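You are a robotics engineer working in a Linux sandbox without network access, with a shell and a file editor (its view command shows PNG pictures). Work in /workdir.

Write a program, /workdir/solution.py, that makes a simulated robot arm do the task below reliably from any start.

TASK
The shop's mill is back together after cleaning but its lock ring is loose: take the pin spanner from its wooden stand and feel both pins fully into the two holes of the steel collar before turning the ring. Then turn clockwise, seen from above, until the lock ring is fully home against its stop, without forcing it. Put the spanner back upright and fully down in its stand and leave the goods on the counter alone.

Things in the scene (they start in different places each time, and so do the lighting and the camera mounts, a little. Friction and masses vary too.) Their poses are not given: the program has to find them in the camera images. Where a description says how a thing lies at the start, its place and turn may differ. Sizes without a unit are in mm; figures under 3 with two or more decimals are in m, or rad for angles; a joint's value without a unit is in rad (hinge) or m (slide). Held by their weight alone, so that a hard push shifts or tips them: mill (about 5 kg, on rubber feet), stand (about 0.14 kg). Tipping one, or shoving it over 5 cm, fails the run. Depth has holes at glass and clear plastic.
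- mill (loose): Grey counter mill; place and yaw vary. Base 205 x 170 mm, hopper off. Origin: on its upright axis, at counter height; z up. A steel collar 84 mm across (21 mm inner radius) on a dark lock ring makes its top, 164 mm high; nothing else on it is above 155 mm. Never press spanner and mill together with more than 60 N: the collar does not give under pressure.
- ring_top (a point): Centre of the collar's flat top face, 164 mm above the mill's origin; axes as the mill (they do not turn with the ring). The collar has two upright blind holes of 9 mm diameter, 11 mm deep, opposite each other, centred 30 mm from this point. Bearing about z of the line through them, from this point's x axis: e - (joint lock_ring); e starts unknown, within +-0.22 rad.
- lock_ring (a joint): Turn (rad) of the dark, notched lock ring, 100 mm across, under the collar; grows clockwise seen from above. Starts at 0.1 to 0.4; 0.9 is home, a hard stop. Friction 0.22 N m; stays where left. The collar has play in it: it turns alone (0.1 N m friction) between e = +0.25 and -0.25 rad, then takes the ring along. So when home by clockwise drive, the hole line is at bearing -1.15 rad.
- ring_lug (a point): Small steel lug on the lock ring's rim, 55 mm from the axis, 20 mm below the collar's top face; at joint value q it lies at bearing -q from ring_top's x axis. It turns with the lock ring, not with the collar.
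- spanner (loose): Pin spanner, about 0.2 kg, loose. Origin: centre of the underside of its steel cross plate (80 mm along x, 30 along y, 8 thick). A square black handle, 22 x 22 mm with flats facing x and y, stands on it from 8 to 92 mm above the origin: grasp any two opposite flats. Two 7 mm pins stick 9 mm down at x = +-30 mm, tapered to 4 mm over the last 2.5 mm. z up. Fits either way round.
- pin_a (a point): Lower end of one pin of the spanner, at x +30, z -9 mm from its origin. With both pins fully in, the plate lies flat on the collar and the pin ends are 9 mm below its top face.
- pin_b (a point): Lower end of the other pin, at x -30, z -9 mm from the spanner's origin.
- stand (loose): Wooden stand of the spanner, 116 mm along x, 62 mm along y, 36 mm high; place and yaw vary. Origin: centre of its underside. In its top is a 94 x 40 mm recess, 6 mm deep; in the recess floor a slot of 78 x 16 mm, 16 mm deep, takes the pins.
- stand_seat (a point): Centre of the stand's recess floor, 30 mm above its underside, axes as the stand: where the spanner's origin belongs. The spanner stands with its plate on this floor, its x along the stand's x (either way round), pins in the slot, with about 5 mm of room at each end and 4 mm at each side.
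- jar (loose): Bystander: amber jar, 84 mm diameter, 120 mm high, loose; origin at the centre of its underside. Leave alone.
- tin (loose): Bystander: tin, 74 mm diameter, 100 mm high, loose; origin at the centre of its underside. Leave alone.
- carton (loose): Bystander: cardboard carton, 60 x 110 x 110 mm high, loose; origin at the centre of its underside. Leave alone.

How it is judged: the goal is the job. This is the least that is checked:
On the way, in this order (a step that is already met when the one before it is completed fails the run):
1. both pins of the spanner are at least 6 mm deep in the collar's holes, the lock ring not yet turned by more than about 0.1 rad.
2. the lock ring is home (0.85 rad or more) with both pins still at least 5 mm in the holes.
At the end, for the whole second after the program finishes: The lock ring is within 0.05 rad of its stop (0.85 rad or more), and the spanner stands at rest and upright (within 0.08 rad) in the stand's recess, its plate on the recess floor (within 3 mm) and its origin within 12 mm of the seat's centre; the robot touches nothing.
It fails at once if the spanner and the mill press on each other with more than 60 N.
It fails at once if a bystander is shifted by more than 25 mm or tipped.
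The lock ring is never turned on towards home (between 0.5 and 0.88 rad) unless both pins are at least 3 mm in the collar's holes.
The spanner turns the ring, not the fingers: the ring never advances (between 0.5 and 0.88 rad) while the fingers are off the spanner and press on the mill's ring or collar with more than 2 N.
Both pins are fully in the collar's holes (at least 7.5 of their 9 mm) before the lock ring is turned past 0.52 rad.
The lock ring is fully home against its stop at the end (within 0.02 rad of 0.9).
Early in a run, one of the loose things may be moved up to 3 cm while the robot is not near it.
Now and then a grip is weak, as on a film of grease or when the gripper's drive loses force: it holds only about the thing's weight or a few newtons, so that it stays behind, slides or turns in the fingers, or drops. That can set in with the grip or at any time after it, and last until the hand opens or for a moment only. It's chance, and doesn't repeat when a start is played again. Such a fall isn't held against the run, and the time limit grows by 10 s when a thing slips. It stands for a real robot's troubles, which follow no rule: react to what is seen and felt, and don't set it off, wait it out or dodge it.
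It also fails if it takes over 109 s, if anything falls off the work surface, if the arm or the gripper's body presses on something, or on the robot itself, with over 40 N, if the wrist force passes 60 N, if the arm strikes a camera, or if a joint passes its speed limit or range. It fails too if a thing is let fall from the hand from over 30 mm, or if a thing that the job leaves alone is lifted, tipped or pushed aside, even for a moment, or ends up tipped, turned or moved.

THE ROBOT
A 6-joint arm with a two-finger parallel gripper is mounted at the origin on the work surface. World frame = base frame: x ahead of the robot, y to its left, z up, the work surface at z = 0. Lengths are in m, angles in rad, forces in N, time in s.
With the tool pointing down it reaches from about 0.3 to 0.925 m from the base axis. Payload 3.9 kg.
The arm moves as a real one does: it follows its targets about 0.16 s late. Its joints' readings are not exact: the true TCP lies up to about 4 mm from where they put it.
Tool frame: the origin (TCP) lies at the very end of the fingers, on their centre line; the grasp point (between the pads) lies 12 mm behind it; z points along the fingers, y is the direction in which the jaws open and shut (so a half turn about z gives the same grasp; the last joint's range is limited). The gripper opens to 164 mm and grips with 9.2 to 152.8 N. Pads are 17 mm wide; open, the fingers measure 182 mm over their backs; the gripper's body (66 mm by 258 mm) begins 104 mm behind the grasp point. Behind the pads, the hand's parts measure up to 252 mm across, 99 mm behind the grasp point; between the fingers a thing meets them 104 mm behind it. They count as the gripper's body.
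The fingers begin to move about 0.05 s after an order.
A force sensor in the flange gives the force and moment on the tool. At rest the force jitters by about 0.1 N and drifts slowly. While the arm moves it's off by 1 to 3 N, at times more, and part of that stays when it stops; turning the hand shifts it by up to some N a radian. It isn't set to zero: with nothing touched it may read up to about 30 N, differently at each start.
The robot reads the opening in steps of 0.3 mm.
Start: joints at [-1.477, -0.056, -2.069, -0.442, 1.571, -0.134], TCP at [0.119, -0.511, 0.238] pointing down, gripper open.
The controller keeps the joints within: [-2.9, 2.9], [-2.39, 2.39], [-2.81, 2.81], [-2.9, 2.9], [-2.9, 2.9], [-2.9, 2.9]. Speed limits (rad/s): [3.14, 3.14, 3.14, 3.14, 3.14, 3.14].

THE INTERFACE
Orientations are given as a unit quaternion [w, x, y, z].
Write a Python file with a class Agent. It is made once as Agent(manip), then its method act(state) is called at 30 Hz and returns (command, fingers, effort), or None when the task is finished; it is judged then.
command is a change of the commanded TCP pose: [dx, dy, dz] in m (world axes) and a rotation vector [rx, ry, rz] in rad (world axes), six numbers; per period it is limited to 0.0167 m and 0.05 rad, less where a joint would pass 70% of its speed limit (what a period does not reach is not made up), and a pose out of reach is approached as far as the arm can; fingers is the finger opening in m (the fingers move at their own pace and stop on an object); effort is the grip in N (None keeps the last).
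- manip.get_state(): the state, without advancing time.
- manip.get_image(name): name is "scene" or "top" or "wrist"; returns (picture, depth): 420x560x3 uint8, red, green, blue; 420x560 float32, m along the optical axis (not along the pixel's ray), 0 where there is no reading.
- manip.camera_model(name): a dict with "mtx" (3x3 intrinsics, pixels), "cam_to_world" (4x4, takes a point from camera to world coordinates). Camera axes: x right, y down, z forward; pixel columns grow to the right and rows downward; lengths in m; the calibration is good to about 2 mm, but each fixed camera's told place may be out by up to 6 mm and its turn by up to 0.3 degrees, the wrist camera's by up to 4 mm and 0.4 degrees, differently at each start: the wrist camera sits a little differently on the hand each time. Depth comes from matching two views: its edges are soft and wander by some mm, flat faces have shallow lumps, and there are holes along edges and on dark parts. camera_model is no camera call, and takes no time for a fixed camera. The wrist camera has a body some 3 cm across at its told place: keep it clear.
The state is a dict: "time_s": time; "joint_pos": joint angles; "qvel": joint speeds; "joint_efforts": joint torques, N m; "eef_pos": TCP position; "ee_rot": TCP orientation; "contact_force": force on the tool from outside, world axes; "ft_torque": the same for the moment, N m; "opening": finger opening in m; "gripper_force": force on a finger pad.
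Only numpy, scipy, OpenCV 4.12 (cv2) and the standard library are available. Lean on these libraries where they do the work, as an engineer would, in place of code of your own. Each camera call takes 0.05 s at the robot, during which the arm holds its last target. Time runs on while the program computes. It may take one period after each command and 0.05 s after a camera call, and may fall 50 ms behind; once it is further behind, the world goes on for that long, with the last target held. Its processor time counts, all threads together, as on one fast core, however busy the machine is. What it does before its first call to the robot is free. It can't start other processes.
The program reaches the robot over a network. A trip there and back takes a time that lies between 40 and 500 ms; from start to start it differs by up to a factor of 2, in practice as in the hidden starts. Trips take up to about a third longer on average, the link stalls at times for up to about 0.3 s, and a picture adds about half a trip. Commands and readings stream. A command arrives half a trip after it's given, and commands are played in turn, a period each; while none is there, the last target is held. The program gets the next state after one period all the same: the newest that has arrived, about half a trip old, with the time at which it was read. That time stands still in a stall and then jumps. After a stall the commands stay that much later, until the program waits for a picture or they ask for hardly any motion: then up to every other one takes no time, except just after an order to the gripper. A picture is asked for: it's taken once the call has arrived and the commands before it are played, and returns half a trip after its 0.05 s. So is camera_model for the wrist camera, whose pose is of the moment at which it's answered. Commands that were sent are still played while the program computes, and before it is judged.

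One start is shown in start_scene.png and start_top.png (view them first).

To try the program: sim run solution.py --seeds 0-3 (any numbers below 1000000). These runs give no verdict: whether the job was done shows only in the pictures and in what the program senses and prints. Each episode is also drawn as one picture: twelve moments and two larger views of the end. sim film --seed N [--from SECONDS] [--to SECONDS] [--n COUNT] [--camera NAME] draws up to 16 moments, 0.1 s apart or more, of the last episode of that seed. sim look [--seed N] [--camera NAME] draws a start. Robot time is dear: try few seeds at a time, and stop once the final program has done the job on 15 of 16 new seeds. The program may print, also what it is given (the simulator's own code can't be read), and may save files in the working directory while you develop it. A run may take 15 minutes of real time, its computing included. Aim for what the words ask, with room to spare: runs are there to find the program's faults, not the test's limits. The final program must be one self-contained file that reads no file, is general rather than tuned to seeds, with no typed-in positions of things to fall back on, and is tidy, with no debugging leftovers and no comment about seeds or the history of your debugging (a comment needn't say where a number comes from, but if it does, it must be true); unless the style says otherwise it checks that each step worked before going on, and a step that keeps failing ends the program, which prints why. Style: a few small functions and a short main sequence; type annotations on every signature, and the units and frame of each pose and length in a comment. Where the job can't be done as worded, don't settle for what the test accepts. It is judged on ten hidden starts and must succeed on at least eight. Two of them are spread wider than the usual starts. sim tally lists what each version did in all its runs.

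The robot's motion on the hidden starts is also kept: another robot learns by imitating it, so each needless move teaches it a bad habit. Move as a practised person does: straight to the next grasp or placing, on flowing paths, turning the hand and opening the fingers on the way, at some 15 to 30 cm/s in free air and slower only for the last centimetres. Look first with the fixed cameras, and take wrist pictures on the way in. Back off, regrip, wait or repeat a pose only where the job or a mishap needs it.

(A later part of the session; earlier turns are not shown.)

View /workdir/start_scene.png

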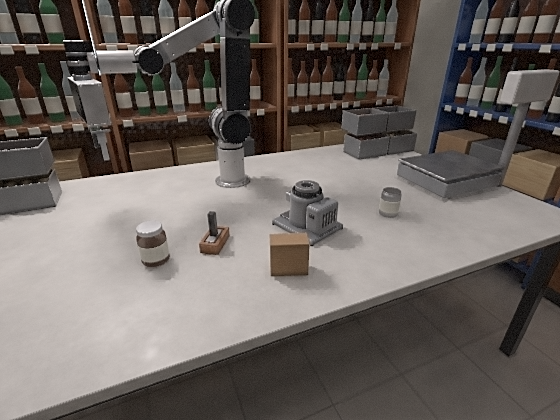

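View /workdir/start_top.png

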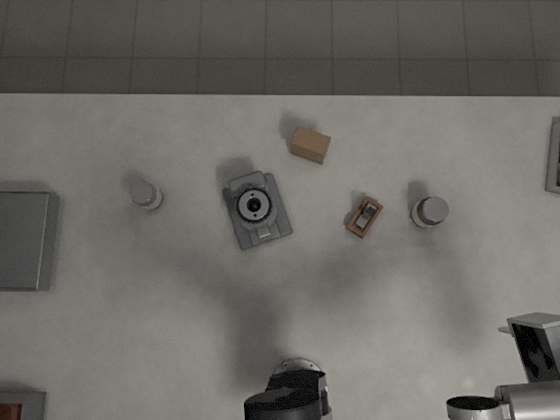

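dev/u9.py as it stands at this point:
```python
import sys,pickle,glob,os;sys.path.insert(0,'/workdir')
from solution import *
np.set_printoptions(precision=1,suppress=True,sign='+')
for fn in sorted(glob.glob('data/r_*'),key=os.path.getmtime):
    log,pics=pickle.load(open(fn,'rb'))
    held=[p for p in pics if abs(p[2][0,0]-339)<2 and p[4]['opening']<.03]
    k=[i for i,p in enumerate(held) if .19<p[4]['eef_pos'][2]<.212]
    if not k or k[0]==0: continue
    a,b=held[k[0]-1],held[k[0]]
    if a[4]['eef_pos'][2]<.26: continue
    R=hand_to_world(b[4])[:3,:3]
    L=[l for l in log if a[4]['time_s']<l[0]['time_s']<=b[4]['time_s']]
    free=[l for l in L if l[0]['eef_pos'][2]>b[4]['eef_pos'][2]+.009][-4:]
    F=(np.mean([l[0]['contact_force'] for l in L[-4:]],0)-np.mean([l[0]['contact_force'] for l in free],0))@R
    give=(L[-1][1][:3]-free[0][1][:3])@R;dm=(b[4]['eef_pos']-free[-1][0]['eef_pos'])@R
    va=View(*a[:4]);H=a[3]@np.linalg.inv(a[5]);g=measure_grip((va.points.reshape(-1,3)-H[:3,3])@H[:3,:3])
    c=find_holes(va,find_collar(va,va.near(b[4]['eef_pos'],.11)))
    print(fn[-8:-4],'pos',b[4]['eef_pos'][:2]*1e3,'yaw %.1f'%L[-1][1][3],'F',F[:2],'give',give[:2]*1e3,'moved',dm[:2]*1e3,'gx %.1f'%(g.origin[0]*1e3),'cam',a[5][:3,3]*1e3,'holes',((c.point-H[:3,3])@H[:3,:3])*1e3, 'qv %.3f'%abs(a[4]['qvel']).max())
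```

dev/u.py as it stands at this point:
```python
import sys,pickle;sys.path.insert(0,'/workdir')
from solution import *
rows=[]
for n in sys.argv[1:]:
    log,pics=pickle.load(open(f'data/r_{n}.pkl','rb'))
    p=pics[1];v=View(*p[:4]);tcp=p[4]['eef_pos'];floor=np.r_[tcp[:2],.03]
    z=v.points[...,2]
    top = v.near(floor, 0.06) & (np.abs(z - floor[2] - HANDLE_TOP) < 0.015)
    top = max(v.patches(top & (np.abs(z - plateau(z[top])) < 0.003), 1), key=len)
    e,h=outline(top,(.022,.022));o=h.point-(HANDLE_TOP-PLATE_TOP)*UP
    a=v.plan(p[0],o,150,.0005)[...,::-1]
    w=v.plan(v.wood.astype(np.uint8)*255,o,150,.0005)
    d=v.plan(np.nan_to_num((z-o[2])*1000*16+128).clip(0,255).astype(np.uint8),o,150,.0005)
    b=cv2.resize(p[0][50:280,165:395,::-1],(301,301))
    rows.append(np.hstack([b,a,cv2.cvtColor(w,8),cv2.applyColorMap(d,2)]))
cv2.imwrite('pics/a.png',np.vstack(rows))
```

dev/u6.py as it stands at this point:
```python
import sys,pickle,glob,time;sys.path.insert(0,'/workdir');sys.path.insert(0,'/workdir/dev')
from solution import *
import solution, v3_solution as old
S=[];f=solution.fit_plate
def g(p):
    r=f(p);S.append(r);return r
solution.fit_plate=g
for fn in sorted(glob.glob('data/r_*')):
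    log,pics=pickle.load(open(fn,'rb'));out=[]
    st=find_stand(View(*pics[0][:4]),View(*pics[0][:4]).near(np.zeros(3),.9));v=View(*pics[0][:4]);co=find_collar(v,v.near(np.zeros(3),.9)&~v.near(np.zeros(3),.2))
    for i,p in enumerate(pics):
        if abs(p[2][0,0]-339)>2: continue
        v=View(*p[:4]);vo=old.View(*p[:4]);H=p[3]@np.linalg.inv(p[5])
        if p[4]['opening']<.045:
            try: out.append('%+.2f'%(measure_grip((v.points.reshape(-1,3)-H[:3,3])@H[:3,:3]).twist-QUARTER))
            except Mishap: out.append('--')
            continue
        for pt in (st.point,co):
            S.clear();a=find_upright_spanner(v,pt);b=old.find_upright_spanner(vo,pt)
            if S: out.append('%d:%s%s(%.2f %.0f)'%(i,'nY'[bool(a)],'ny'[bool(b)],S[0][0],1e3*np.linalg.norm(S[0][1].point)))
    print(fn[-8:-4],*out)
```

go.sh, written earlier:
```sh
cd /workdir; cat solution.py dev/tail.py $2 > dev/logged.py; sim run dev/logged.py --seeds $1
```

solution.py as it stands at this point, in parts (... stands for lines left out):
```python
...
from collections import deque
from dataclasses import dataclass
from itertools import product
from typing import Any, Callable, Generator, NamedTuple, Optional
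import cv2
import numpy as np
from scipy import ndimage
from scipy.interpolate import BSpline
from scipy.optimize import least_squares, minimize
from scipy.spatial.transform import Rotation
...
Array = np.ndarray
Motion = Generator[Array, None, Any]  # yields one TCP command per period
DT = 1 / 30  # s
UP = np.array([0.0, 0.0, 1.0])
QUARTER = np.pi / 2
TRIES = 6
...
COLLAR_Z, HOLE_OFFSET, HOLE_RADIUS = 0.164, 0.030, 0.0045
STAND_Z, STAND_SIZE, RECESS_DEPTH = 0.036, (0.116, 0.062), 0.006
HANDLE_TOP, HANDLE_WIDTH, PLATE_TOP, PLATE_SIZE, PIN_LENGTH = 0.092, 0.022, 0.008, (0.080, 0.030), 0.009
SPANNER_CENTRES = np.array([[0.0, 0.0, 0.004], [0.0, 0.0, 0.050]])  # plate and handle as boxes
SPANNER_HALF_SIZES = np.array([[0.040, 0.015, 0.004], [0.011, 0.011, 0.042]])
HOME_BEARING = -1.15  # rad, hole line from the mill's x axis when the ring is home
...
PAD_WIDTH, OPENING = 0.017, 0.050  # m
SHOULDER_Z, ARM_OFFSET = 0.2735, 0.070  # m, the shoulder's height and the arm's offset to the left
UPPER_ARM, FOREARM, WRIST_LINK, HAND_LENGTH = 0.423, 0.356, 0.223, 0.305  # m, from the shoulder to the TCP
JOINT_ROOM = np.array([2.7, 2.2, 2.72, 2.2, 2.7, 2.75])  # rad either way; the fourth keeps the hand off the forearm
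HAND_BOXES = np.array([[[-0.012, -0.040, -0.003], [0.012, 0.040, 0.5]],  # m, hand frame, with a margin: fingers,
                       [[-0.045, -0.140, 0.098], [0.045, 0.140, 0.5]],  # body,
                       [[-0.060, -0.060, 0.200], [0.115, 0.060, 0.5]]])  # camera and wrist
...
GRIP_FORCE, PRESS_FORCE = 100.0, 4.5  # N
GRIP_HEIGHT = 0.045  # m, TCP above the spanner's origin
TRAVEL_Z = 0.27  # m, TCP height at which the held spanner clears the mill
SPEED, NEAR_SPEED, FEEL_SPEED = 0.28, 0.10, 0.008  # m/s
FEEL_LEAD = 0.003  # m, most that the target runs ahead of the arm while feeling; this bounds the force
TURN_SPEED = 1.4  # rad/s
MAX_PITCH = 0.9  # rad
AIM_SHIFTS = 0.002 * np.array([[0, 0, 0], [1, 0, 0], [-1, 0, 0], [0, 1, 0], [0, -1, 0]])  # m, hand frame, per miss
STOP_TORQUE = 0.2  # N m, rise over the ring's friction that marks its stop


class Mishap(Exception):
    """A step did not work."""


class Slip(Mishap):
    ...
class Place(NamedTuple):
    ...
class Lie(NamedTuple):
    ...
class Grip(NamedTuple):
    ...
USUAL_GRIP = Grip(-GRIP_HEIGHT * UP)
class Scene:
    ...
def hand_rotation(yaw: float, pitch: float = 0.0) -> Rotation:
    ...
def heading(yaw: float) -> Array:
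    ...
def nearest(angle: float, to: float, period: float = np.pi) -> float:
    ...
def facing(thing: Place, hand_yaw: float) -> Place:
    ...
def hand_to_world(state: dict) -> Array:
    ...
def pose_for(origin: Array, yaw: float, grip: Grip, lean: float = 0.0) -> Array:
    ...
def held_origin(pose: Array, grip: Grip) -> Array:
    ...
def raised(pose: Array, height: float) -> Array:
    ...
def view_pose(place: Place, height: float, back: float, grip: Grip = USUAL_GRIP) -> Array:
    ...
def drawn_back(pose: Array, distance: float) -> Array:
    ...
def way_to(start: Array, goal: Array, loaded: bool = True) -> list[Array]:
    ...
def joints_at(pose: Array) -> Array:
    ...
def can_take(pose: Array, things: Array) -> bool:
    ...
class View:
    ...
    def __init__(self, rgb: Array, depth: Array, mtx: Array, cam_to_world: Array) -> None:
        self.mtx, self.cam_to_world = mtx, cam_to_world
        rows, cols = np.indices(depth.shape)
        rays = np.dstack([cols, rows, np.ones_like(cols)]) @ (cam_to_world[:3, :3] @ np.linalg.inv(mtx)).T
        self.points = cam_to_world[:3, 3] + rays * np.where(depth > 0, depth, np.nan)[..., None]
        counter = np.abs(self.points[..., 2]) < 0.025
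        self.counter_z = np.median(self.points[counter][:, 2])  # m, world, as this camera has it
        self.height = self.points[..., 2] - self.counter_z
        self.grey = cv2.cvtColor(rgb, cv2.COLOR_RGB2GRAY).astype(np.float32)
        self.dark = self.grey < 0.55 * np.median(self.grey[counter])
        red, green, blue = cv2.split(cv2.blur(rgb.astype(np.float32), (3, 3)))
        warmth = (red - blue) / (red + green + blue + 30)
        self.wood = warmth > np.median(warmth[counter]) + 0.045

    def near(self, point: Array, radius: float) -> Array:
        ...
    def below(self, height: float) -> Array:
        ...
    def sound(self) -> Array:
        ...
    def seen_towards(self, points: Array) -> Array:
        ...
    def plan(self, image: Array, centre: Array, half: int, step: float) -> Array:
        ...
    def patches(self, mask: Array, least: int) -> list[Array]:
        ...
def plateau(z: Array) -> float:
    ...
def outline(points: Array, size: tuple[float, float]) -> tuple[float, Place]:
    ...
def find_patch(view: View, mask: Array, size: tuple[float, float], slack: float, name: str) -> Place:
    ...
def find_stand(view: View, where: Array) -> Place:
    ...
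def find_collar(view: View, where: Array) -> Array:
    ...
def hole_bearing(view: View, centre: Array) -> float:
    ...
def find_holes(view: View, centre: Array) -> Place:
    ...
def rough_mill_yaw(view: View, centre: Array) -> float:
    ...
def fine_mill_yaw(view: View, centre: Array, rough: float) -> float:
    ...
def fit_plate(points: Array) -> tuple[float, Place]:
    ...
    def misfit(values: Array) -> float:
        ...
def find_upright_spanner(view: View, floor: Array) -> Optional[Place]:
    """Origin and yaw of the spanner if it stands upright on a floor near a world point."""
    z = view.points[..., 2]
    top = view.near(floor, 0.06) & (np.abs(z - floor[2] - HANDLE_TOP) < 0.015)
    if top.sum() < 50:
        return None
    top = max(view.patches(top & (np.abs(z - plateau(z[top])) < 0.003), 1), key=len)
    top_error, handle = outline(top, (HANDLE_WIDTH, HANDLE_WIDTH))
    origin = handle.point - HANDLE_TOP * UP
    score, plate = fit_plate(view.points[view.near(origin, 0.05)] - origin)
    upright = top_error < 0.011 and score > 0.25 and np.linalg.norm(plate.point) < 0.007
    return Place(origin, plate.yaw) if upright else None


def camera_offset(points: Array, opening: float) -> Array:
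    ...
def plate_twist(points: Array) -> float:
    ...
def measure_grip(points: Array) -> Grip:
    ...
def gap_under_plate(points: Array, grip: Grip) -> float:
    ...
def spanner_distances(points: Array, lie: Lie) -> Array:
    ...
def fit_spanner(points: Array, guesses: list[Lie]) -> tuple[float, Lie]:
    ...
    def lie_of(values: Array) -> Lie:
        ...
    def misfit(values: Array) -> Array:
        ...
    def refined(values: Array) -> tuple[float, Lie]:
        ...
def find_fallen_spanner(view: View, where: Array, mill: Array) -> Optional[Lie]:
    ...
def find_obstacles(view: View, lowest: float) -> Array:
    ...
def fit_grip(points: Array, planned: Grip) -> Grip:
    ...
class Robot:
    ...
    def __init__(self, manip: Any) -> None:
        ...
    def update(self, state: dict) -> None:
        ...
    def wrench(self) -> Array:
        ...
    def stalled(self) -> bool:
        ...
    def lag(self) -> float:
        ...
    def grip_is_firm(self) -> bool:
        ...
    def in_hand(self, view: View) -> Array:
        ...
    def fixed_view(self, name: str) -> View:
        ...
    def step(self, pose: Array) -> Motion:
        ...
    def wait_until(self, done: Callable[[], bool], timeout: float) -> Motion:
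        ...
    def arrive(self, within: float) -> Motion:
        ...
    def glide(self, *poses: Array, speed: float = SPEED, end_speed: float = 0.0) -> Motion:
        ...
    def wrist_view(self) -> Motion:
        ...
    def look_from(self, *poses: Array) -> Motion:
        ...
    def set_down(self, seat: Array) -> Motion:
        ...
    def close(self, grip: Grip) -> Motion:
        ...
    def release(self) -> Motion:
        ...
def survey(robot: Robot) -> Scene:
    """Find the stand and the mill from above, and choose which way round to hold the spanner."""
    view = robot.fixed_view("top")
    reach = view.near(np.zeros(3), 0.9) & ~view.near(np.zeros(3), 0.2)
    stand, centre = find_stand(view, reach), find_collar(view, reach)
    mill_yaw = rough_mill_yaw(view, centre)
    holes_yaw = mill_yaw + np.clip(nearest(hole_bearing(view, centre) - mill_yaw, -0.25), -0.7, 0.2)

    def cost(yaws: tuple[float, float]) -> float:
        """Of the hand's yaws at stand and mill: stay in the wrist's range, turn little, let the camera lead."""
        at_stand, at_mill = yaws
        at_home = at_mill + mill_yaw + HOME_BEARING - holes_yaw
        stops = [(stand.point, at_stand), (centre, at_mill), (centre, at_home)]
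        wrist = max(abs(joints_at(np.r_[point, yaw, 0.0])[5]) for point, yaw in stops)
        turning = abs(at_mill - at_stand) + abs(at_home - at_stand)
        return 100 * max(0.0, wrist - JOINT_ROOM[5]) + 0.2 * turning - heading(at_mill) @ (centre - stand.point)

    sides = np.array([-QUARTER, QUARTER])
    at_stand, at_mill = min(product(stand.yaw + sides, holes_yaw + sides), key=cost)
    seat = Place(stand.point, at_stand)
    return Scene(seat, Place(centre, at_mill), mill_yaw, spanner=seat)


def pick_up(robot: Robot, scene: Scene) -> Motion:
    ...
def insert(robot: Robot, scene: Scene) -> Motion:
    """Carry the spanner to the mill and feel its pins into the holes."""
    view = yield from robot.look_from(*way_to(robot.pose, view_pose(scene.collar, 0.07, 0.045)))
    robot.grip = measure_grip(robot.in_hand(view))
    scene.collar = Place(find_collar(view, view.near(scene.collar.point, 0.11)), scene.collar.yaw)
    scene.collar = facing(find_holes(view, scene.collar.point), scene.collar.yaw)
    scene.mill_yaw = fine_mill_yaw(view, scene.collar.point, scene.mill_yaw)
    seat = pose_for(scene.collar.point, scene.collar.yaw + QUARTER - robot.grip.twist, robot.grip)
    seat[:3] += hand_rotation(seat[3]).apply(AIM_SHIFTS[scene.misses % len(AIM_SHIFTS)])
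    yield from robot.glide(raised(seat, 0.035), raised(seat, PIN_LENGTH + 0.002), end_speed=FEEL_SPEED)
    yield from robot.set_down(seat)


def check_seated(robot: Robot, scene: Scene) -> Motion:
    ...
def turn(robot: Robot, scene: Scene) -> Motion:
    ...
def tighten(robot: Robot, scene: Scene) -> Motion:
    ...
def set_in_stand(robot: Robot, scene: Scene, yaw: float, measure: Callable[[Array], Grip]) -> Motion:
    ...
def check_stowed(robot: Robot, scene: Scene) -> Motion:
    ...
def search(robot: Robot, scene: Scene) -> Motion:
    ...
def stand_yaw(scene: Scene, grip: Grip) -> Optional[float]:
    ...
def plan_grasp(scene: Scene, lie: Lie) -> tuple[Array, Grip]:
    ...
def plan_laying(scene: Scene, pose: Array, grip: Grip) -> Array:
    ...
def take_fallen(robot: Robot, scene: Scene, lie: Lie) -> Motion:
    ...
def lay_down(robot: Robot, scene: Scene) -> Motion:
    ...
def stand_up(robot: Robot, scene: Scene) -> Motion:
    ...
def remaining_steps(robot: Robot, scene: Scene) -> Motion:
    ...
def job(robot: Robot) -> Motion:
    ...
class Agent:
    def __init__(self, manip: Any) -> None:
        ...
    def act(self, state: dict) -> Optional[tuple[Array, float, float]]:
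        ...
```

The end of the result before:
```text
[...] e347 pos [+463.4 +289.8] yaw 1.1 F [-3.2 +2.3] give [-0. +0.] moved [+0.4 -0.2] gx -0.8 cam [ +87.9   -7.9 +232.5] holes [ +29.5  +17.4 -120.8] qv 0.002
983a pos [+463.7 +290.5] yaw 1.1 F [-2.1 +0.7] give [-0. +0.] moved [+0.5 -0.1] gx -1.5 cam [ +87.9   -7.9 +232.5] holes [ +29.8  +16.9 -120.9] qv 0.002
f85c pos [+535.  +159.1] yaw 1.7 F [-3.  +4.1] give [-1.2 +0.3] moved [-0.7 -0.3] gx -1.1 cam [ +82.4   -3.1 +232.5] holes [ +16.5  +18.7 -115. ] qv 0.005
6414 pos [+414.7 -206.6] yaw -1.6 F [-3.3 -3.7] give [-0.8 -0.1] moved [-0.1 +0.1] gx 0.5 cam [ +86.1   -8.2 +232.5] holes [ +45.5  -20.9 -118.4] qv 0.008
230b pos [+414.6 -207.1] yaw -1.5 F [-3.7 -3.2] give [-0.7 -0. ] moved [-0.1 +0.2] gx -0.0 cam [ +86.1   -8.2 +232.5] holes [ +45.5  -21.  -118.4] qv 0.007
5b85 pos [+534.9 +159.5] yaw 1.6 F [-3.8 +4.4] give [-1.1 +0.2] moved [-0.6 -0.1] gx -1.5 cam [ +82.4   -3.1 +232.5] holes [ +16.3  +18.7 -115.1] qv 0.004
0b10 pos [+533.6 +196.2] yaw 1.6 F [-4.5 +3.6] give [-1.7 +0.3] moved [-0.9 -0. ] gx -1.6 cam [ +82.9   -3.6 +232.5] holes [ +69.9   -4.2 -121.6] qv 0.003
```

```bash
cd /workdir && cat > dev/u10.py <<'E'
import sys,pickle,glob,os;sys.path.insert(0,'/workdir')
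from solution import *
np.set_printoptions(precision=1,suppress=True,sign='+')
A=[];ims=[]
for fn in sorted(glob.glob('data/r_*'),key=os.path.getmtime):
    log,pics=pickle.load(open(fn,'rb'))
    held=[p for p in pics if abs(p[2][0,0]-339)<2 and p[4]['opening']<.03 and p[4]['eef_pos'][2]<.22 and p[4]['eef_pos'][2]>.19]
    if not held: continue
    p=held[0];v=View(*p[:4]);H=p[3]@np.linalg.inv(p[5]);pts=(v.points.reshape(-1,3)-H[:3,3])@H[:3,:3]
    try:g=measure_grip(pts)
    except Mishap: continue
    gap=gap_under_plate(pts,g)
    if g.tilt or gap>.001: continue
    v.cam_to_world=p[5]
    im=v.plan(v.grey,g.origin,250,.0002)   # collar plane
    ang=np.radians(np.arange(-62,63,2));r=np.arange(.038,.046,.0001)
    P=ndimage.map_coordinates(cv2.GaussianBlur(im,(0,0),2),[250+np.outer(np.sin(ang),r)/.0002,250+np.outer(np.cos(ang),r)/.0002],order=1)
    e=r[np.argmin(np.gradient(P,axis=1),axis=1)]
    f=least_squares(lambda q:q[0]*np.cos(ang)+q[1]*np.sin(ang)+q[2]-e,[0,0,.042],loss='soft_l1',f_scale=.0002).x
    A.append(np.r_[f,np.median(e[25:38])]*1e3);ims.append(v.plan(v.grey,g.origin+PLATE_TOP*UP,125,.0004))
    print(fn[-8:-4],A[-1],'gx %.1f'%(g.origin[0]*1e3))
print(np.median(A,0),np.std(A,0))
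m=np.mean(ims,0);prof=m[np.r_[40:55,195:210]].mean(0);x=(np.arange(251)-125)*.4
for i in list(range(80,102))+list(range(152,176)): print('%.1f %.0f'%(x[i],prof[i]),end=' | ')
m=cv2.cvtColor(cv2.resize(cv2.normalize(m,None,0,255,32).astype(np.uint8),None,fx=3,fy=3),8)
for d in(-15,0,15): cv2.line(m,(int(376+d*7.5),0),(int(376+d*7.5),752),(0,0,255))
cv2.imwrite('pics/a.png',m)
E
python3 dev/u10.py
```

View /workdir/pics/a.png

```text
2f6b [ -0.7  +1.  +41.6 +41.1] gx -1.3
681f [ -1.8  -0.3 +42.3 +40.4] gx -1.7
ada0 [ -0.   -0.6 +41.5 +41.5] gx -1.0
27ed [ -0.9  -0.1 +42.  +40.9] gx -1.7
d1a2 [ -0.2  +0.1 +41.7 +41.5] gx -0.5
9c8c [ -1.5  -0.3 +42.3 +40.7] gx -1.9
ee2d [ -0.6  +0.9 +42.  +41.4] gx -0.3
5956 [ +0.4  +0.5 +40.8 +41.1] gx -1.0
5436 [ -1.4  +0.2 +42.2 +40.8] gx -0.3
098c [ -0.5  +0.2 +41.4 +40.9] gx -1.8
2d40 [ -1.   -0.4 +41.9 +40.9] gx -0.1
9198 [ -0.   +0.9 +41.3 +41.2] gx -0.1
10b8 [ -0.2  -0.5 +41.7 +41.5] gx -0.9
887a [ -2.2  +0.4 +42.6 +40.3] gx -1.8
a38a [ -1.   +1.1 +41.8 +40.7] gx -1.1
e26c [ -0.   +2.  +41.1 +41.1] gx -2.6
2e0a [ -1.5  -0.6 +42.1 +40.6] gx -0.1
c00f [ -1.4  +1.  +41.9 +40.6] gx -1.0
3b40 [ -0.4  -1.3 +41.8 +41.5] gx -0.2
a992 [ -1.6  +1.2 +42.5 +40.7] gx -1.4
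ca54 [ -0.9  -1.4 +41.6 +40.9] gx -0.1
4aae [ -1.3  +1.6 +42.1 +40.7] gx -1.1
74af [ -2.5  +0.4 +42.7 +40.1] gx -1.4
3805 [ -1.7  +0.1 +42.  +40.2] gx -1.7
05ec [ -1.7  +0.1 +42.  +40.2] gx -1.7
e8c8 [ -2.2  -0.1 +42.2 +40.1] gx -1.1
fb92 [ -1.7  +0.1 +42.  +40.2] gx -1.7
4530 [ -0.5  -0.7 +41.1 +40.6] gx -0.7
e347 [ -1.7  -0.1 +41.9 +40.2] gx -0.9
983a [ -1.5  -0.  +41.9 +40.3] gx -2.0
f85c [ -0.4  +1.1 +41.7 +41.3] gx -1.3
6414 [ -0.5  -0.3 +40.8 +40.3] gx 0.4
230b [ +0.   -0.  +40.4 +40.4] gx -0.3
5b85 [ -0.5  +1.  +41.6 +40.9] gx -1.5
0b10 [ -0.3  +1.1 +41.5 +41.2] gx -1.8
[ -0.9  +0.1 +41.9 +40.7] [+0.7 +0.8 +0.5 +0.4]
-18.0 128 | -17.6 127 | -17.2 126 | -16.8 125 | -16.4 125 | -16.0 124 | -15.6 123 | -15.2 122 | -14.8 121 | -14.4 121 | -14.0 122 | -13.6 125 | -13.2 131 | -12.8 135 | -12.4 138 | -12.0 139 | -11.6 140 | -11.2 140 | -10.8 140 | -10.4 140 | -10.0 139 | -9.6 139 | 10.8 139 | 11.2 140 | 11.6 141 | 12.0 141 | 12.4 142 | 12.8 144 | 13.2 145 | 13.6 140 | 14.0 132 | 14.4 121 | 14.8 110 | 15.2 101 | 15.6 96 | 16.0 92 | 16.4 92 | 16.8 92 | 17.2 93 | 17.6 94 | 18.0 95 | 18.4 96 | 18.8 98 | 19.2 99 | 19.6 102 | 20.0 106 |
```

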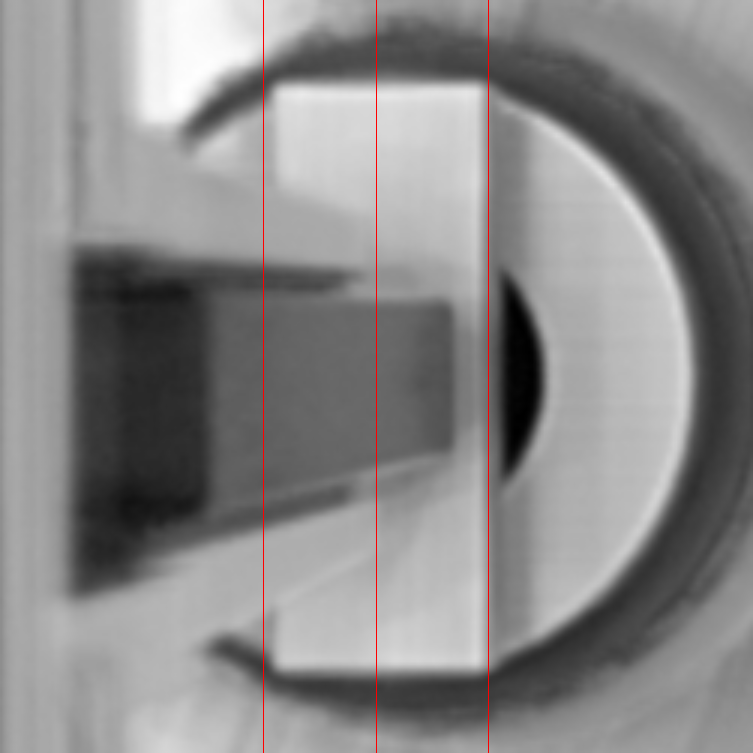

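```bash
cd /workdir && python3 - <<'E'
s=open('solution.py').read()
def R(a,b):
    global s
    assert s.count(a)==1,a
    s=s.replace(a,b)
R("AIM_SHIFTS = 0.002 * np.array([[0, 0, 0], [1, 0, 0], [-1, 0, 0], [0, 1, 0], [0, -1, 0]])  # m, hand frame, per miss\n",
"AIM_BIAS = np.array([0.0012, 0.0, 0.0])  # m, hand frame: mean error of the wrist camera's aim at the holes\n"
"AIM_SHIFTS = 0.002 * np.array([[0, 0, 0], [-1, 0, 0], [1, 0, 0], [0, 1, 0], [0, -1, 0]])  # m, hand frame, per miss\n")
R("len(AIM_SHIFTS)])\n","len(AIM_SHIFTS)] - AIM_BIAS)\n")
open('solution.py','w').write(s)
E
bash dev/go.sh 404,307,301,408; python3 dev/u9.py | tail -4; python3 dev/u10.py | tail -6 | head -4
```

```text
seed 404: ran (25.47 s, 0.48 s of it while the program computed)
  peaks (forces smoothed over 0.04 s; joint_speed as a share of its limit): {'wrist_N': 19.59, 'joint_speed': 0.37}
  printed:
      gap_under_plate 0.03 mm, grip [ -1.8344   0.     -43.9529] 0.00 twist 0.000
      turn felt True target beyond home 0.064 mill yaw 0.05 [0.5334 0.1952 0.1614]
      upright [ 1.1747 -0.3367  0.0544]
    Done: the ring is home and the spanner is back in its stand
    LOG r_d42d
seed 307: ran (23.95 s, 0.24 s of it while the program computed)
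  peaks (forces smoothed over 0.04 s; joint_speed as a share of its limit): {'wrist_N': 13.09, 'joint_speed': 0.46}
  printed:
      gap_under_plate -0.03 mm, grip [ -1.0237   0.     -44.571 ] 0.00 twist 0.000
      turn felt True target beyond home 0.074 mill yaw 0.36 [0.5345 0.1581 0.1606]
      upright [ 0.8689 -0.3806 -0.2734]
    Done: the ring is home and the spanner is back in its stand
    LOG r_6936
seed 301: ran (22.93 s, 0.2 s of it while the program computed)
  peaks (forces smoothed over 0.04 s; joint_speed as a share of its limit): {'wrist_N': 17.15, 'joint_speed': 0.37}
  printed:
      gap_under_plate 0.06 mm, grip [  0.2017   0.     -44.8181] 0.00 twist 0.000
      turn felt True target beyond home 0.063 mill yaw 0.38 [ 0.4143 -0.2066  0.1605]
      upright [ 0.3074  0.1154 -0.0468]
    Done: the ring is home and the spanner is back in its stand
    LOG r_2c8f
seed 408: ran (36.68 s, 0.53 s of it while the program computed)
  peaks (forces smoothed over 0.04 s; joint_speed as a share of its limit): {'wrist_N': 14.04, 'joint_speed': 0.59}
  printed:
    At 4.2 s: the spanner does not stand where it was
      plan_grasp (array([ 0.4454, -0.2176,  0.0842,  1.7357, -0.    ]), -0.03, 1.5707963267948966)
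      upright [ 0.2545  0.961  -0.4149]
      gap_under_plate 0.11 mm, grip [ -1.5782   0.     -44.1726] 0.00 twist 0.000
      turn felt True target beyond home 0.073 mill yaw -0.43 [0.4554 0.1634 0.1626]
      upright [ 0.7706  0.8894 -0.1651]
    Done: the ring is home and the spanner is back in its stand
    LOG r_b938
seed 301 drawn, picture: /workdir/pics/film_114_301.png
seed 307 drawn, picture: /workdir/pics/film_114_307.png
seed 404 drawn, picture: /workdir/pics/film_114_404.png
seed 408 drawn, picture: /workdir/pics/film_114_408.png
4 run
2c8f pos [+414.9 -205.9] yaw -1.6 F [-0.3 -1.4] give [-0. -0.] moved [+0.4 +0.3] gx 0.5 cam [ +86.1   -8.2 +232.5] holes [ +45.5  -20.9 -118.4] qv 0.008
d42d pos [+533.9 +195.8] yaw 1.6 F [-1.5 +3.3] give [-0.1 +0. ] moved [-0.  -0.4] gx -1.6 cam [ +82.9   -3.6 +232.5] holes [ +69.9   -4.2 -121.6] qv 0.003
6936 pos [+535.2 +158.5] yaw 1.7 F [-1.2 +2.9] give [+0. +0.] moved [-0.  -0.4] gx -1.2 cam [ +82.4   -3.1 +232.5] holes [ +16.4  +18.6 -115. ] qv 0.006
b938 pos [+456.6 +163.9] yaw 0.8 F [-1.6 +1.6] give [-0. +0.] moved [+0.5 -0.4] gx -1.5 cam [ +86.1  -10.2 +232.5] holes [ +53.6  -17.8 -127.7] qv 0.006
2c8f [ +0.5  -0.6 +40.7 +41.2] gx 0.2
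d42d [ +0.4  +1.5 +41.4 +41.7] gx -1.8
6936 [ -0.3  +1.4 +41.9 +41.6] gx -1.0
b938 [ -0.5  +0.3 +41.7 +41.2] gx -1.6
```

```bash
cd /workdir && python3 dev/u.py b938; cat > dev/u11.py <<'E'
import sys,pickle,glob,os;sys.path.insert(0,'/workdir')
from solution import *
import solution
np.set_printoptions(precision=4,suppress=True)
for n in('outline','fit_plate'):
    def w(f,n):
        def g(*a):
            r=f(*a);print(n,len(a[0]),r);return r
        return g
    setattr(solution,n,w(getattr(solution,n),n))
log,pics=pickle.load(open('data/r_b938.pkl','rb'))
v=View(*pics[0][:4]);s=find_stand(v,v.near(np.zeros(3),.9)&~v.near(np.zeros(3),.2));print(s)
for i in (1,2): print(find_upright_spanner(View(*pics[i][:4]),s.point),pics[i][4]['eef_pos'])
E
python3 dev/u11.py
```

View /workdir/pics/a.png

```text
outline 397 (np.float64(0.0012751435041427617), Place(point=array([ 0.445 , -0.2271,  0.0504]), yaw=0.17965519930582086))
Place(point=array([ 0.445 , -0.2271,  0.0444]), yaw=0.17965519930582086)
None [ 0.4466 -0.2374  0.1949]
None [ 0.4452 -0.2272  0.2947]
```

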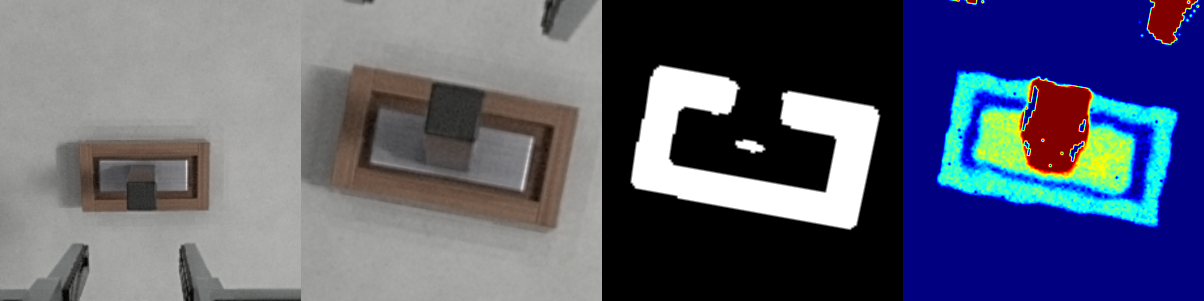

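```bash
cd /workdir && cat > dev/u12.py <<'E'
import sys,pickle,glob,os;sys.path.insert(0,'/workdir')
from solution import *
np.set_printoptions(precision=1,suppress=True,sign='+')
seen=set();ims=[]
for fn in sorted(glob.glob('data/r_*'),key=os.path.getmtime):
    log,pics=pickle.load(open(fn,'rb'));v=View(*pics[0][:4]);k=round(v.cam_to_world[0,3],5)
    if k in seen: continue
    seen.add(k);R=v.near(np.zeros(3),.9)&~v.near(np.zeros(3),.2);s=find_stand(v,R).point;c=find_collar(v,R)
    loc=lambda p,r:np.median(v.height[v.near(p,r)&(abs(v.height)<.025)])*1e3
    w=View(*pics[1][:4])
    print(fn[-8:-4],'counter %+.1f'%(v.counter_z*1e3),'stand %+.1f loc %+.1f'%((s[2]-v.counter_z-.03)*1e3,loc(s,.12)),'collar %+.1f loc %+.1f'%((c[2]-v.counter_z-.164)*1e3,loc(c,.2)),'wrist counter %+.1f'%(w.counter_z*1e3), np.percentile(v.height[R&(abs(v.height)<.025)],[2,98])*1e3)
    ims.append(cv2.applyColorMap(np.nan_to_num(v.points[...,2]*5000+128).clip(0,255).astype(np.uint8),2))
cv2.imwrite('pics/a.png',np.hstack(ims[-3:]))
E
python3 dev/u12.py
```

View /workdir/pics/a.png

```text
5e50 counter -1.0 stand +1.3 loc +0.2 collar -0.7 loc +0.6 wrist counter -0.7 [-7.3 +9.4]
2f6b counter +2.9 stand +1.9 loc +0.9 collar +0.9 loc +1.2 wrist counter -2.3 [-7.7 +9.5]
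681f counter -3.9 stand +1.5 loc +1.1 collar +0.1 loc -0.3 wrist counter -6.1 [ -8.9 +11. ]
ada0 counter +7.3 stand +2.3 loc +0.0 collar -0.5 loc +1.1 wrist counter -0.3 [ -7.8 +10. ]
27ed counter +1.4 stand +0.8 loc -0.1 collar -0.2 loc +0.5 wrist counter -5.7 [-7.5 +9.6]
d1a2 counter -3.6 stand +0.6 loc +0.1 collar +0.6 loc +0.8 wrist counter -5.3 [-7.4 +9.6]
9c8c counter -2.8 stand +4.1 loc +1.5 collar +1.1 loc -0.1 wrist counter -1.5 [ -8.3 +10.3]
ee2d counter -0.4 stand +1.4 loc +0.4 collar +0.2 loc +0.3 wrist counter -2.7 [-7.7 +9.7]
5956 counter +5.0 stand +2.0 loc +0.1 collar +0.1 loc +0.4 wrist counter +0.4 [-7.3 +9.2]
5436 counter +1.2 stand -0.9 loc -1.3 collar +1.0 loc +1.0 wrist counter -5.2 [ -8.  +10.1]
098c counter +2.9 stand -0.1 loc +1.0 collar -0.2 loc +0.3 wrist counter -1.2 [-7.4 +9.6]
719a counter +0.3 stand +3.4 loc +2.0 collar +0.2 loc -0.1 wrist counter -2.6 [-8.  +9.9]
2d40 counter -5.8 stand +2.6 loc +0.5 collar +1.3 loc +0.7 wrist counter -1.9 [-7.3 +9.4]
503c counter -5.2 stand +0.0 loc +0.4 collar -0.3 loc +0.2 wrist counter -4.3 [ -7.5 +10. ]
9198 counter -3.4 stand +3.3 loc +1.9 collar +1.5 loc +0.7 wrist counter -0.1 [-7.9 +9.6]
887a counter +8.0 stand -1.4 loc -1.0 collar -0.4 loc +0.9 wrist counter -0.6 [-7.5 +9.7]
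a38a counter -3.6 stand -1.2 loc -0.1 collar +0.5 loc +0.3 wrist counter -0.3 [ -7.8 +10.2]
4266 counter -0.1 stand -0.5 loc -0.0 collar +1.6 loc +0.9 wrist counter +0.2 [-7.9 +9.7]
e26c counter -5.1 stand +1.0 loc +1.9 collar +2.0 loc +0.1 wrist counter -3.7 [-7.5 +9.7]
2e0a counter +6.8 stand +3.0 loc +0.1 collar -0.3 loc +1.0 wrist counter -0.6 [ -8.3 +10.4]
3b40 counter -5.5 stand +2.7 loc +0.3 collar -0.4 loc -0.2 wrist counter -0.6 [ -8.1 +10.2]
7b9d counter +2.9 stand +1.4 loc +0.4 collar +0.8 loc +0.9 wrist counter -1.2 [ -8.4 +10. ]
a992 counter +4.4 stand +1.7 loc +0.4 collar -0.2 loc +0.6 wrist counter -0.2 [-7.3 +9.5]
ca54 counter -2.1 stand +2.0 loc +1.2 collar +2.7 loc +0.9 wrist counter -3.1 [-7.3 +9.5]
4aae counter -10.4 stand -0.1 loc -0.5 collar +0.5 loc +0.4 wrist counter -0.6 [ -7.7 +10. ]
74af counter -6.8 stand +1.2 loc -0.2 collar +2.4 loc +1.4 wrist counter -0.4 [-7.9 +9.9]
cb1a counter -6.1 stand +2.5 loc +0.7 collar -0.1 loc +0.0 wrist counter -2.5 [-7.7 +9.5]
3805 counter -1.2 stand -1.1 loc +0.1 collar +0.4 loc -0.1 wrist counter -7.4 [-7.4 +9.7]
4530 counter +2.1 stand -0.9 loc -0.9 collar +3.2 loc +2.2 wrist counter -2.0 [ -8.2 +10.7]
ad7b counter -0.8 stand +0.6 loc +0.1 collar +2.5 loc +1.8 wrist counter -3.3 [ -7.9 +10. ]
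f85c counter -4.7 stand -0.3 loc -0.1 collar +1.5 loc +1.9 wrist counter -3.2 [ -8.2 +10.1]
0b10 counter +5.9 stand +0.9 loc -0.9 collar -1.5 loc +0.5 wrist counter -2.8 [-7.6 +9.9]
b938 counter +12.2 stand +2.2 loc +0.6 collar -0.6 loc +0.2 wrist counter -0.9 [-7.3 +9.6]
```

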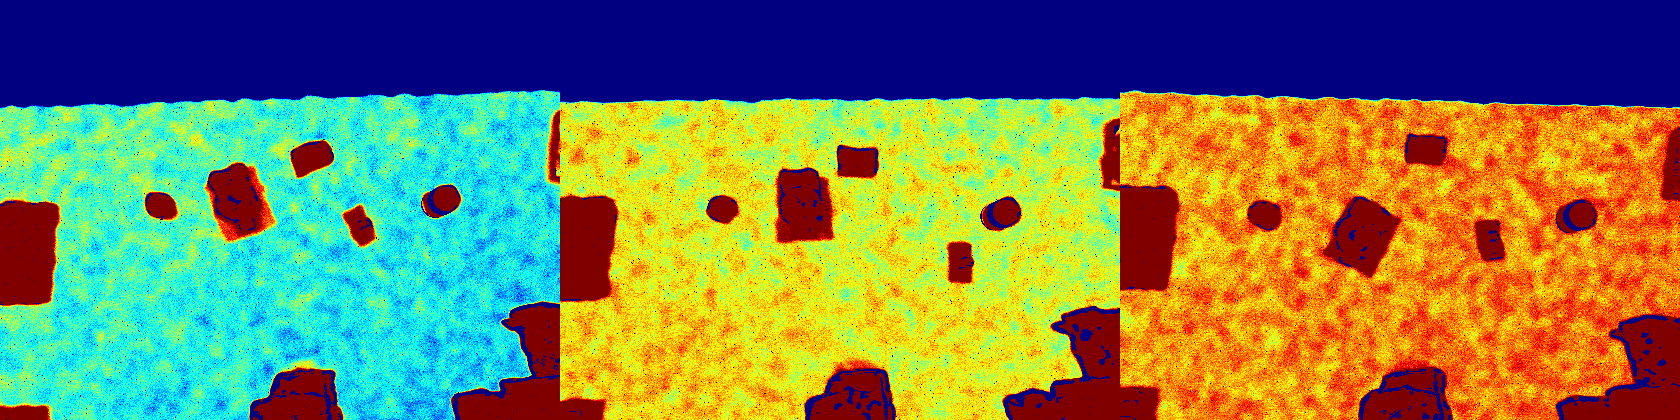

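```bash
cd /workdir && python3 - <<'E'
s=open('solution.py').read()
def R(a,b):
    global s
    assert s.count(a)==1,a
    s=s.replace(a,b)
R("""    seat = Place(stand.point, at_stand)
    return Scene(seat, Place(centre, at_mill), mill_yaw, spanner=seat)""","""    seat = Place(stand.point - view.counter_z * UP, at_stand)
    return Scene(seat, Place(centre - view.counter_z * UP, at_mill), mill_yaw, spanner=seat)""")
R("HANDLE_TOP) < 0.015)","HANDLE_TOP) < 0.02)")
R("np.abs(self.points[..., 2]) < 0.025","np.abs(self.points[..., 2]) < 0.035")
open('solution.py','w').write(s)
E
sed -i 's/st=find_stand(\(.*\));v=View(\*pics\[0\]\[:4\]);co=\(.*\)$/v=View(*pics[0][:4]);st=find_stand(\1);co=\2-v.counter_z*UP;st=Place(st.point-v.counter_z*UP,0)/' dev/u6.py; python3 dev/u6.py | grep -c Yy;  python3 dev/u6.py | grep -E 'Yn|ny|nn|b938'; awk 'length>120' solution.py; sim run solution.py --seeds 500-507
```

```text
50
b938 1:Yy(0.52 2) 2:Yy(0.46 1) +0.00 6:Yy(0.62 1) +0.00 +0.00 +0.00 10:Yy(0.62 1)
seed 500: ran (26.15 s, 0.9 s of it while the program computed)
  peaks (forces smoothed over 0.04 s; joint_speed as a share of its limit): {'wrist_N': 14.42, 'joint_speed': 0.28}
  printed:
    Done: the ring is home and the spanner is back in its stand
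seed 501: ran (25.87 s, 0.42 s of it while the program computed)
  peaks (forces smoothed over 0.04 s; joint_speed as a share of its limit): {'wrist_N': 15.39, 'joint_speed': 0.44}
  printed:
    Done: the ring is home and the spanner is back in its stand
seed 502: ran (26.62 s, 0.53 s of it while the program computed)
  peaks (forces smoothed over 0.04 s; joint_speed as a share of its limit): {'wrist_N': 13.36, 'joint_speed': 0.29}
  printed:
    Done: the ring is home and the spanner is back in its stand
seed 503: ran (26.26 s, 0.41 s of it while the program computed)
  peaks (forces smoothed over 0.04 s; joint_speed as a share of its limit): {'wrist_N': 15.87, 'joint_speed': 0.28}
  printed:
    Done: the ring is home and the spanner is back in its stand
seed 504: ran (25.43 s, 0.29 s of it while the program computed)
  peaks (forces smoothed over 0.04 s; joint_speed as a share of its limit): {'wrist_N': 16.25, 'joint_speed': 0.34}
  printed:
    Done: the ring is home and the spanner is back in its stand
seed 505: ran (24.53 s, 0.47 s of it while the program computed)
  peaks (forces smoothed over 0.04 s; joint_speed as a share of its limit): {'wrist_N': 11.15, 'joint_speed': 0.33}
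  printed:
    Done: the ring is home and the spanner is back in its stand
seed 506: ran (23.78 s, 0.36 s of it while the program computed)
  peaks (forces smoothed over 0.04 s; joint_speed as a share of its limit): {'wrist_N': 14.9, 'joint_speed': 0.38}
  printed:
    Done: the ring is home and the spanner is back in its stand
seed 507: ran (24.01 s, 0.54 s of it while the program computed)
  peaks (forces smoothed over 0.04 s; joint_speed as a share of its limit): {'wrist_N': 12.97, 'joint_speed': 0.36}
  printed:
    Done: the ring is home and the spanner is back in its stand
seed 500 drawn, picture: /workdir/pics/film_122_500.png
seed 501 drawn, picture: /workdir/pics/film_122_501.png
seed 502 drawn, picture: /workdir/pics/film_122_502.png
seed 503 drawn, picture: /workdir/pics/film_122_503.png
seed 504 drawn, picture: /workdir/pics/film_122_504.png
seed 505 drawn, picture: /workdir/pics/film_122_505.png
seed 506 drawn, picture: /workdir/pics/film_122_506.png
seed 507 drawn, picture: /workdir/pics/film_122_507.png
8 run
```

```bash
cd /workdir && sim run solution.py --seeds 508-515; python3 - <<'E'
import cv2,glob,numpy as np
ims=[]
for s in range(500,516):
    im=cv2.imread(sorted(glob.glob(f'pics/film_*_{s}.png'))[-1])[675:]
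    a=im[130:300,190:410];b=cv2.resize(im[110:330,700:1130],(332,170));c=np.hstack([a,b]).copy()
    cv2.putText(c,str(s),(4,16),0,.6,(0,0,255),2);ims.append(c)
ims+=[ims[0]*0]*2
cv2.imwrite('pics/a.png',np.vstack([np.hstack(ims[i:i+3]) for i in range(0,18,3)]))
E
```

View /workdir/pics/a.png

```text
seed 508: ran (28.12 s, 1.15 s of it while the program computed)
  peaks (forces smoothed over 0.04 s; joint_speed as a share of its limit): {'wrist_N': 17.47, 'joint_speed': 0.32}
  printed:
    Done: the ring is home and the spanner is back in its stand
seed 509: ran (28.89 s, 1.66 s of it while the program computed)
  peaks (forces smoothed over 0.04 s; joint_speed as a share of its limit): {'wrist_N': 12.31, 'joint_speed': 0.33}
  printed:
    At 7.4 s: the spanner slipped out of the fingers
    Done: the ring is home and the spanner is back in its stand
seed 510: ran (25.47 s, 2.38 s of it while the program computed)
  peaks (forces smoothed over 0.04 s; joint_speed as a share of its limit): {'wrist_N': 26.67, 'joint_speed': 0.5}
  printed:
    Done: the ring is home and the spanner is back in its stand
seed 511: ran (23.86 s, 0.63 s of it while the program computed)
  peaks (forces smoothed over 0.04 s; joint_speed as a share of its limit): {'wrist_N': 19.97, 'joint_speed': 0.33}
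  printed:
    Done: the ring is home and the spanner is back in its stand
seed 512: ran (23.47 s, 0.34 s of it while the program computed)
  peaks (forces smoothed over 0.04 s; joint_speed as a share of its limit): {'wrist_N': 13.92, 'joint_speed': 0.42}
  printed:
    Done: the ring is home and the spanner is back in its stand
seed 513: ran (23.34 s, 1.08 s of it while the program computed)
  peaks (forces smoothed over 0.04 s; joint_speed as a share of its limit): {'wrist_N': 20.5, 'joint_speed': 0.35}
  printed:
    Done: the ring is home and the spanner is back in its stand
seed 514: ran (25.11 s, 0.47 s of it while the program computed)
  peaks (forces smoothed over 0.04 s; joint_speed as a share of its limit): {'wrist_N': 16.76, 'joint_speed': 0.33}
  printed:
    Done: the ring is home and the spanner is back in its stand
seed 515: ran (24.87 s, 0.14 s of it while the program computed)
  peaks (forces smoothed over 0.04 s; joint_speed as a share of its limit): {'wrist_N': 14.46, 'joint_speed': 0.34}
  printed:
    Done: the ring is home and the spanner is back in its stand
seed 508 drawn, picture: /workdir/pics/film_130_508.png
seed 509 drawn, picture: /workdir/pics/film_130_509.png
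seed 510 drawn, picture: /workdir/pics/film_130_510.png
seed 511 drawn, picture: /workdir/pics/film_130_511.png
seed 512 drawn, picture: /workdir/pics/film_130_512.png
seed 513 drawn, picture: /workdir/pics/film_130_513.png
seed 514 drawn, picture: /workdir/pics/film_130_514.png
seed 515 drawn, picture: /workdir/pics/film_130_515.png
8 run
```

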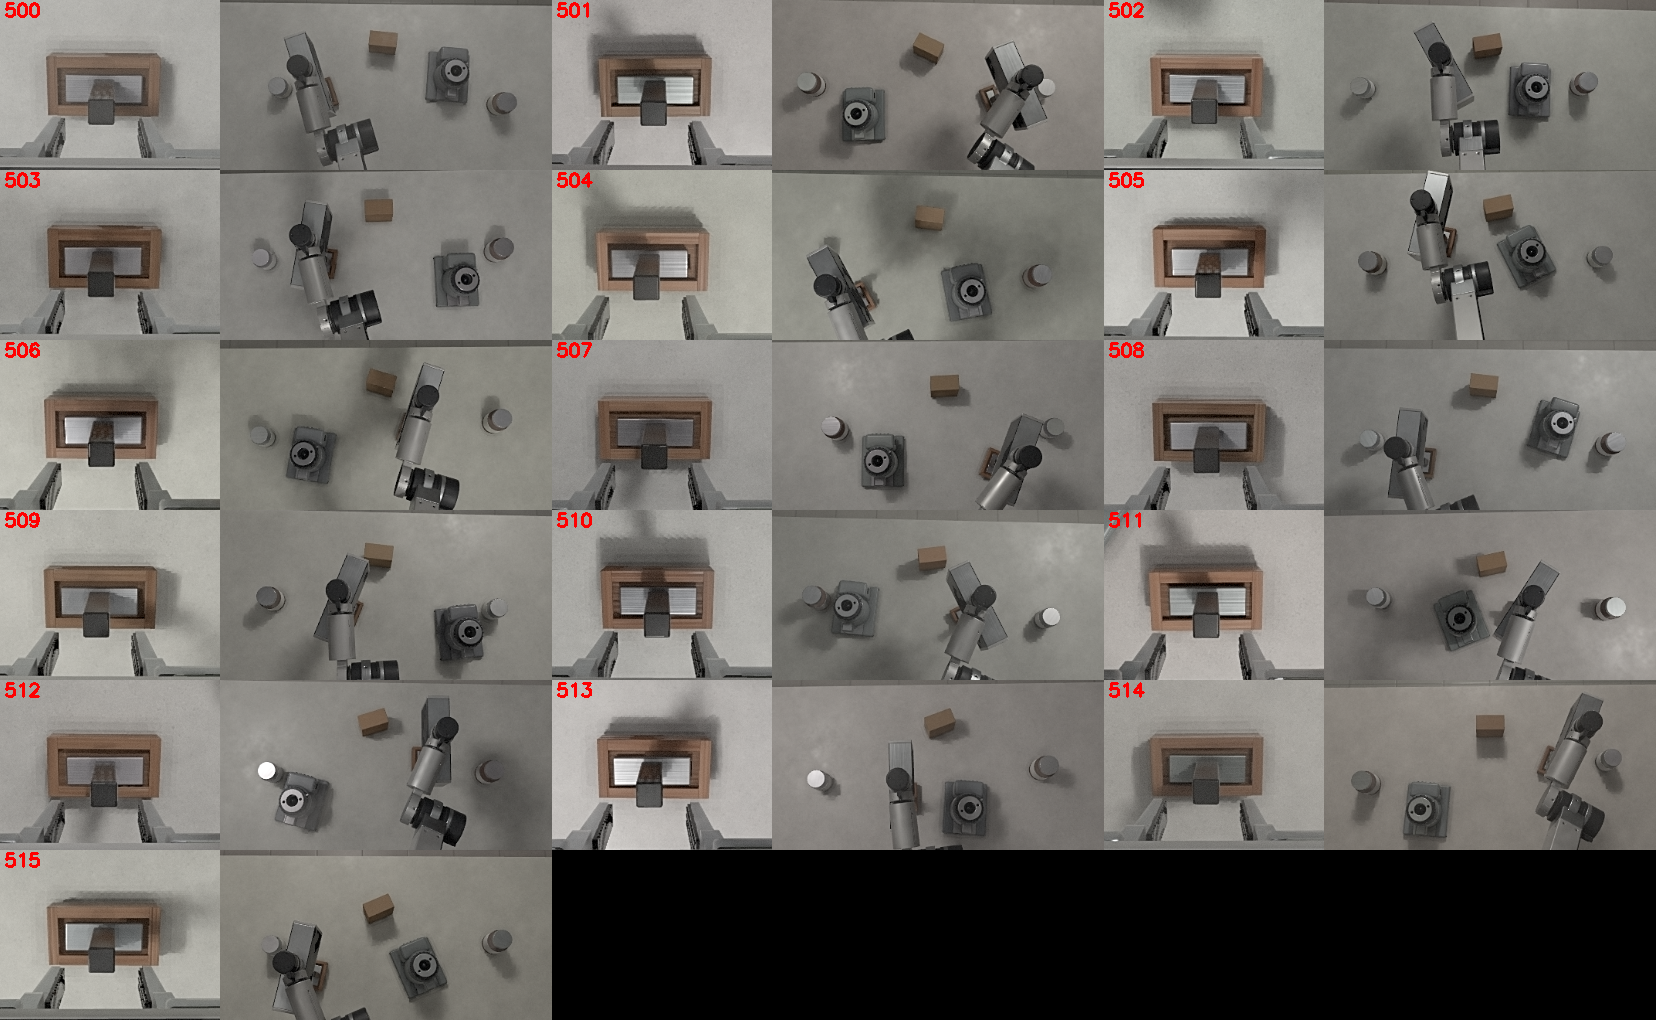

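```bash
cd /workdir && sim film --seed 509 --from 6 --to 11 --n 8 | tee /tmp/o; cp $(grep -o '/workdir/[^ ]*png' /tmp/o | tail -1) pics/b.png; sim tally | tail -25; wc -l solution.py; grep -n -i -E 'seed|debug|open\(' solution.py
```

View /workdir/pics/b.png

```text
picture: /workdir/pics/part_4_509.png
versions 1-13: 49 runs
version 14, solution.py: 16 runs, on seeds 100-115; peak wrist force 49 N, highest fall 0 mm, largest shift of a thing to be left alone 0 mm
version 15, dev/logged.py: 4 runs, on seeds 108; peak wrist force 17 N, highest fall 0 mm, largest shift of a thing to be left alone 0 mm
version 16, dev/logged.py: 2 runs, on seeds 108-109; peak wrist force 36 N, highest fall 0 mm, largest shift of a thing to be left alone 0 mm
version 17, solution.py: 16 runs, on seeds 200-215; peak wrist force 19 N, highest fall 0 mm, largest shift of a thing to be left alone 0 mm
version 18, dev/logged.py: 1 runs, on seeds 108; peak wrist force 22 N, highest fall 0 mm, largest shift of a thing to be left alone 0 mm
version 19, solution.py: 8 runs, on seeds 300-307; peak wrist force 33 N, highest fall 0 mm, largest shift of a thing to be left alone 0 mm
version 20, dev/logged.py: 2 runs, on seeds 301,307; peak wrist force 16 N, highest fall 0 mm, largest shift of a thing to be left alone 0 mm
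version 21, dev/logged.py: 2 runs, on seeds 301,404; peak wrist force 20 N, highest fall 0 mm, largest shift of a thing to be left alone 0 mm
version 22, dev/logged.py: 2 runs, on seeds 301,307; peak wrist force 14 N, highest fall 0 mm, largest shift of a thing to be left alone 0 mm
version 23, solution.py: 8 runs, on seeds 400-407; peak wrist force 18 N, highest fall 0 mm, largest shift of a thing to be left alone 0 mm
version 24, dev/logged.py: 4 runs, on seeds 301,307,404,408; peak wrist force 20 N, highest fall 0 mm, largest shift of a thing to be left alone 0 mm
version 25, solution.py as it stands: 16 runs, on seeds 500-515; peak wrist force 27 N, highest fall 0 mm, largest shift of a thing to be left alone 0 mm
919 solution.py
```

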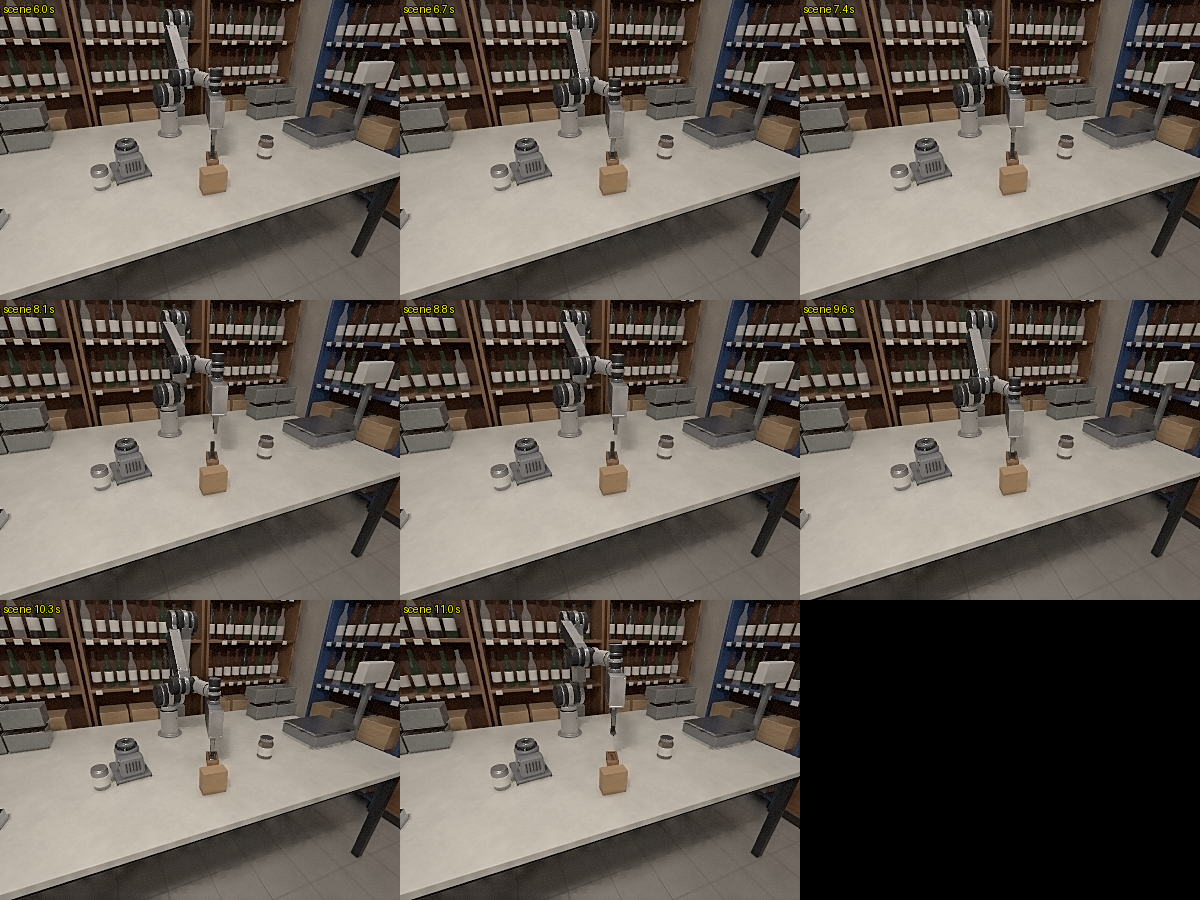

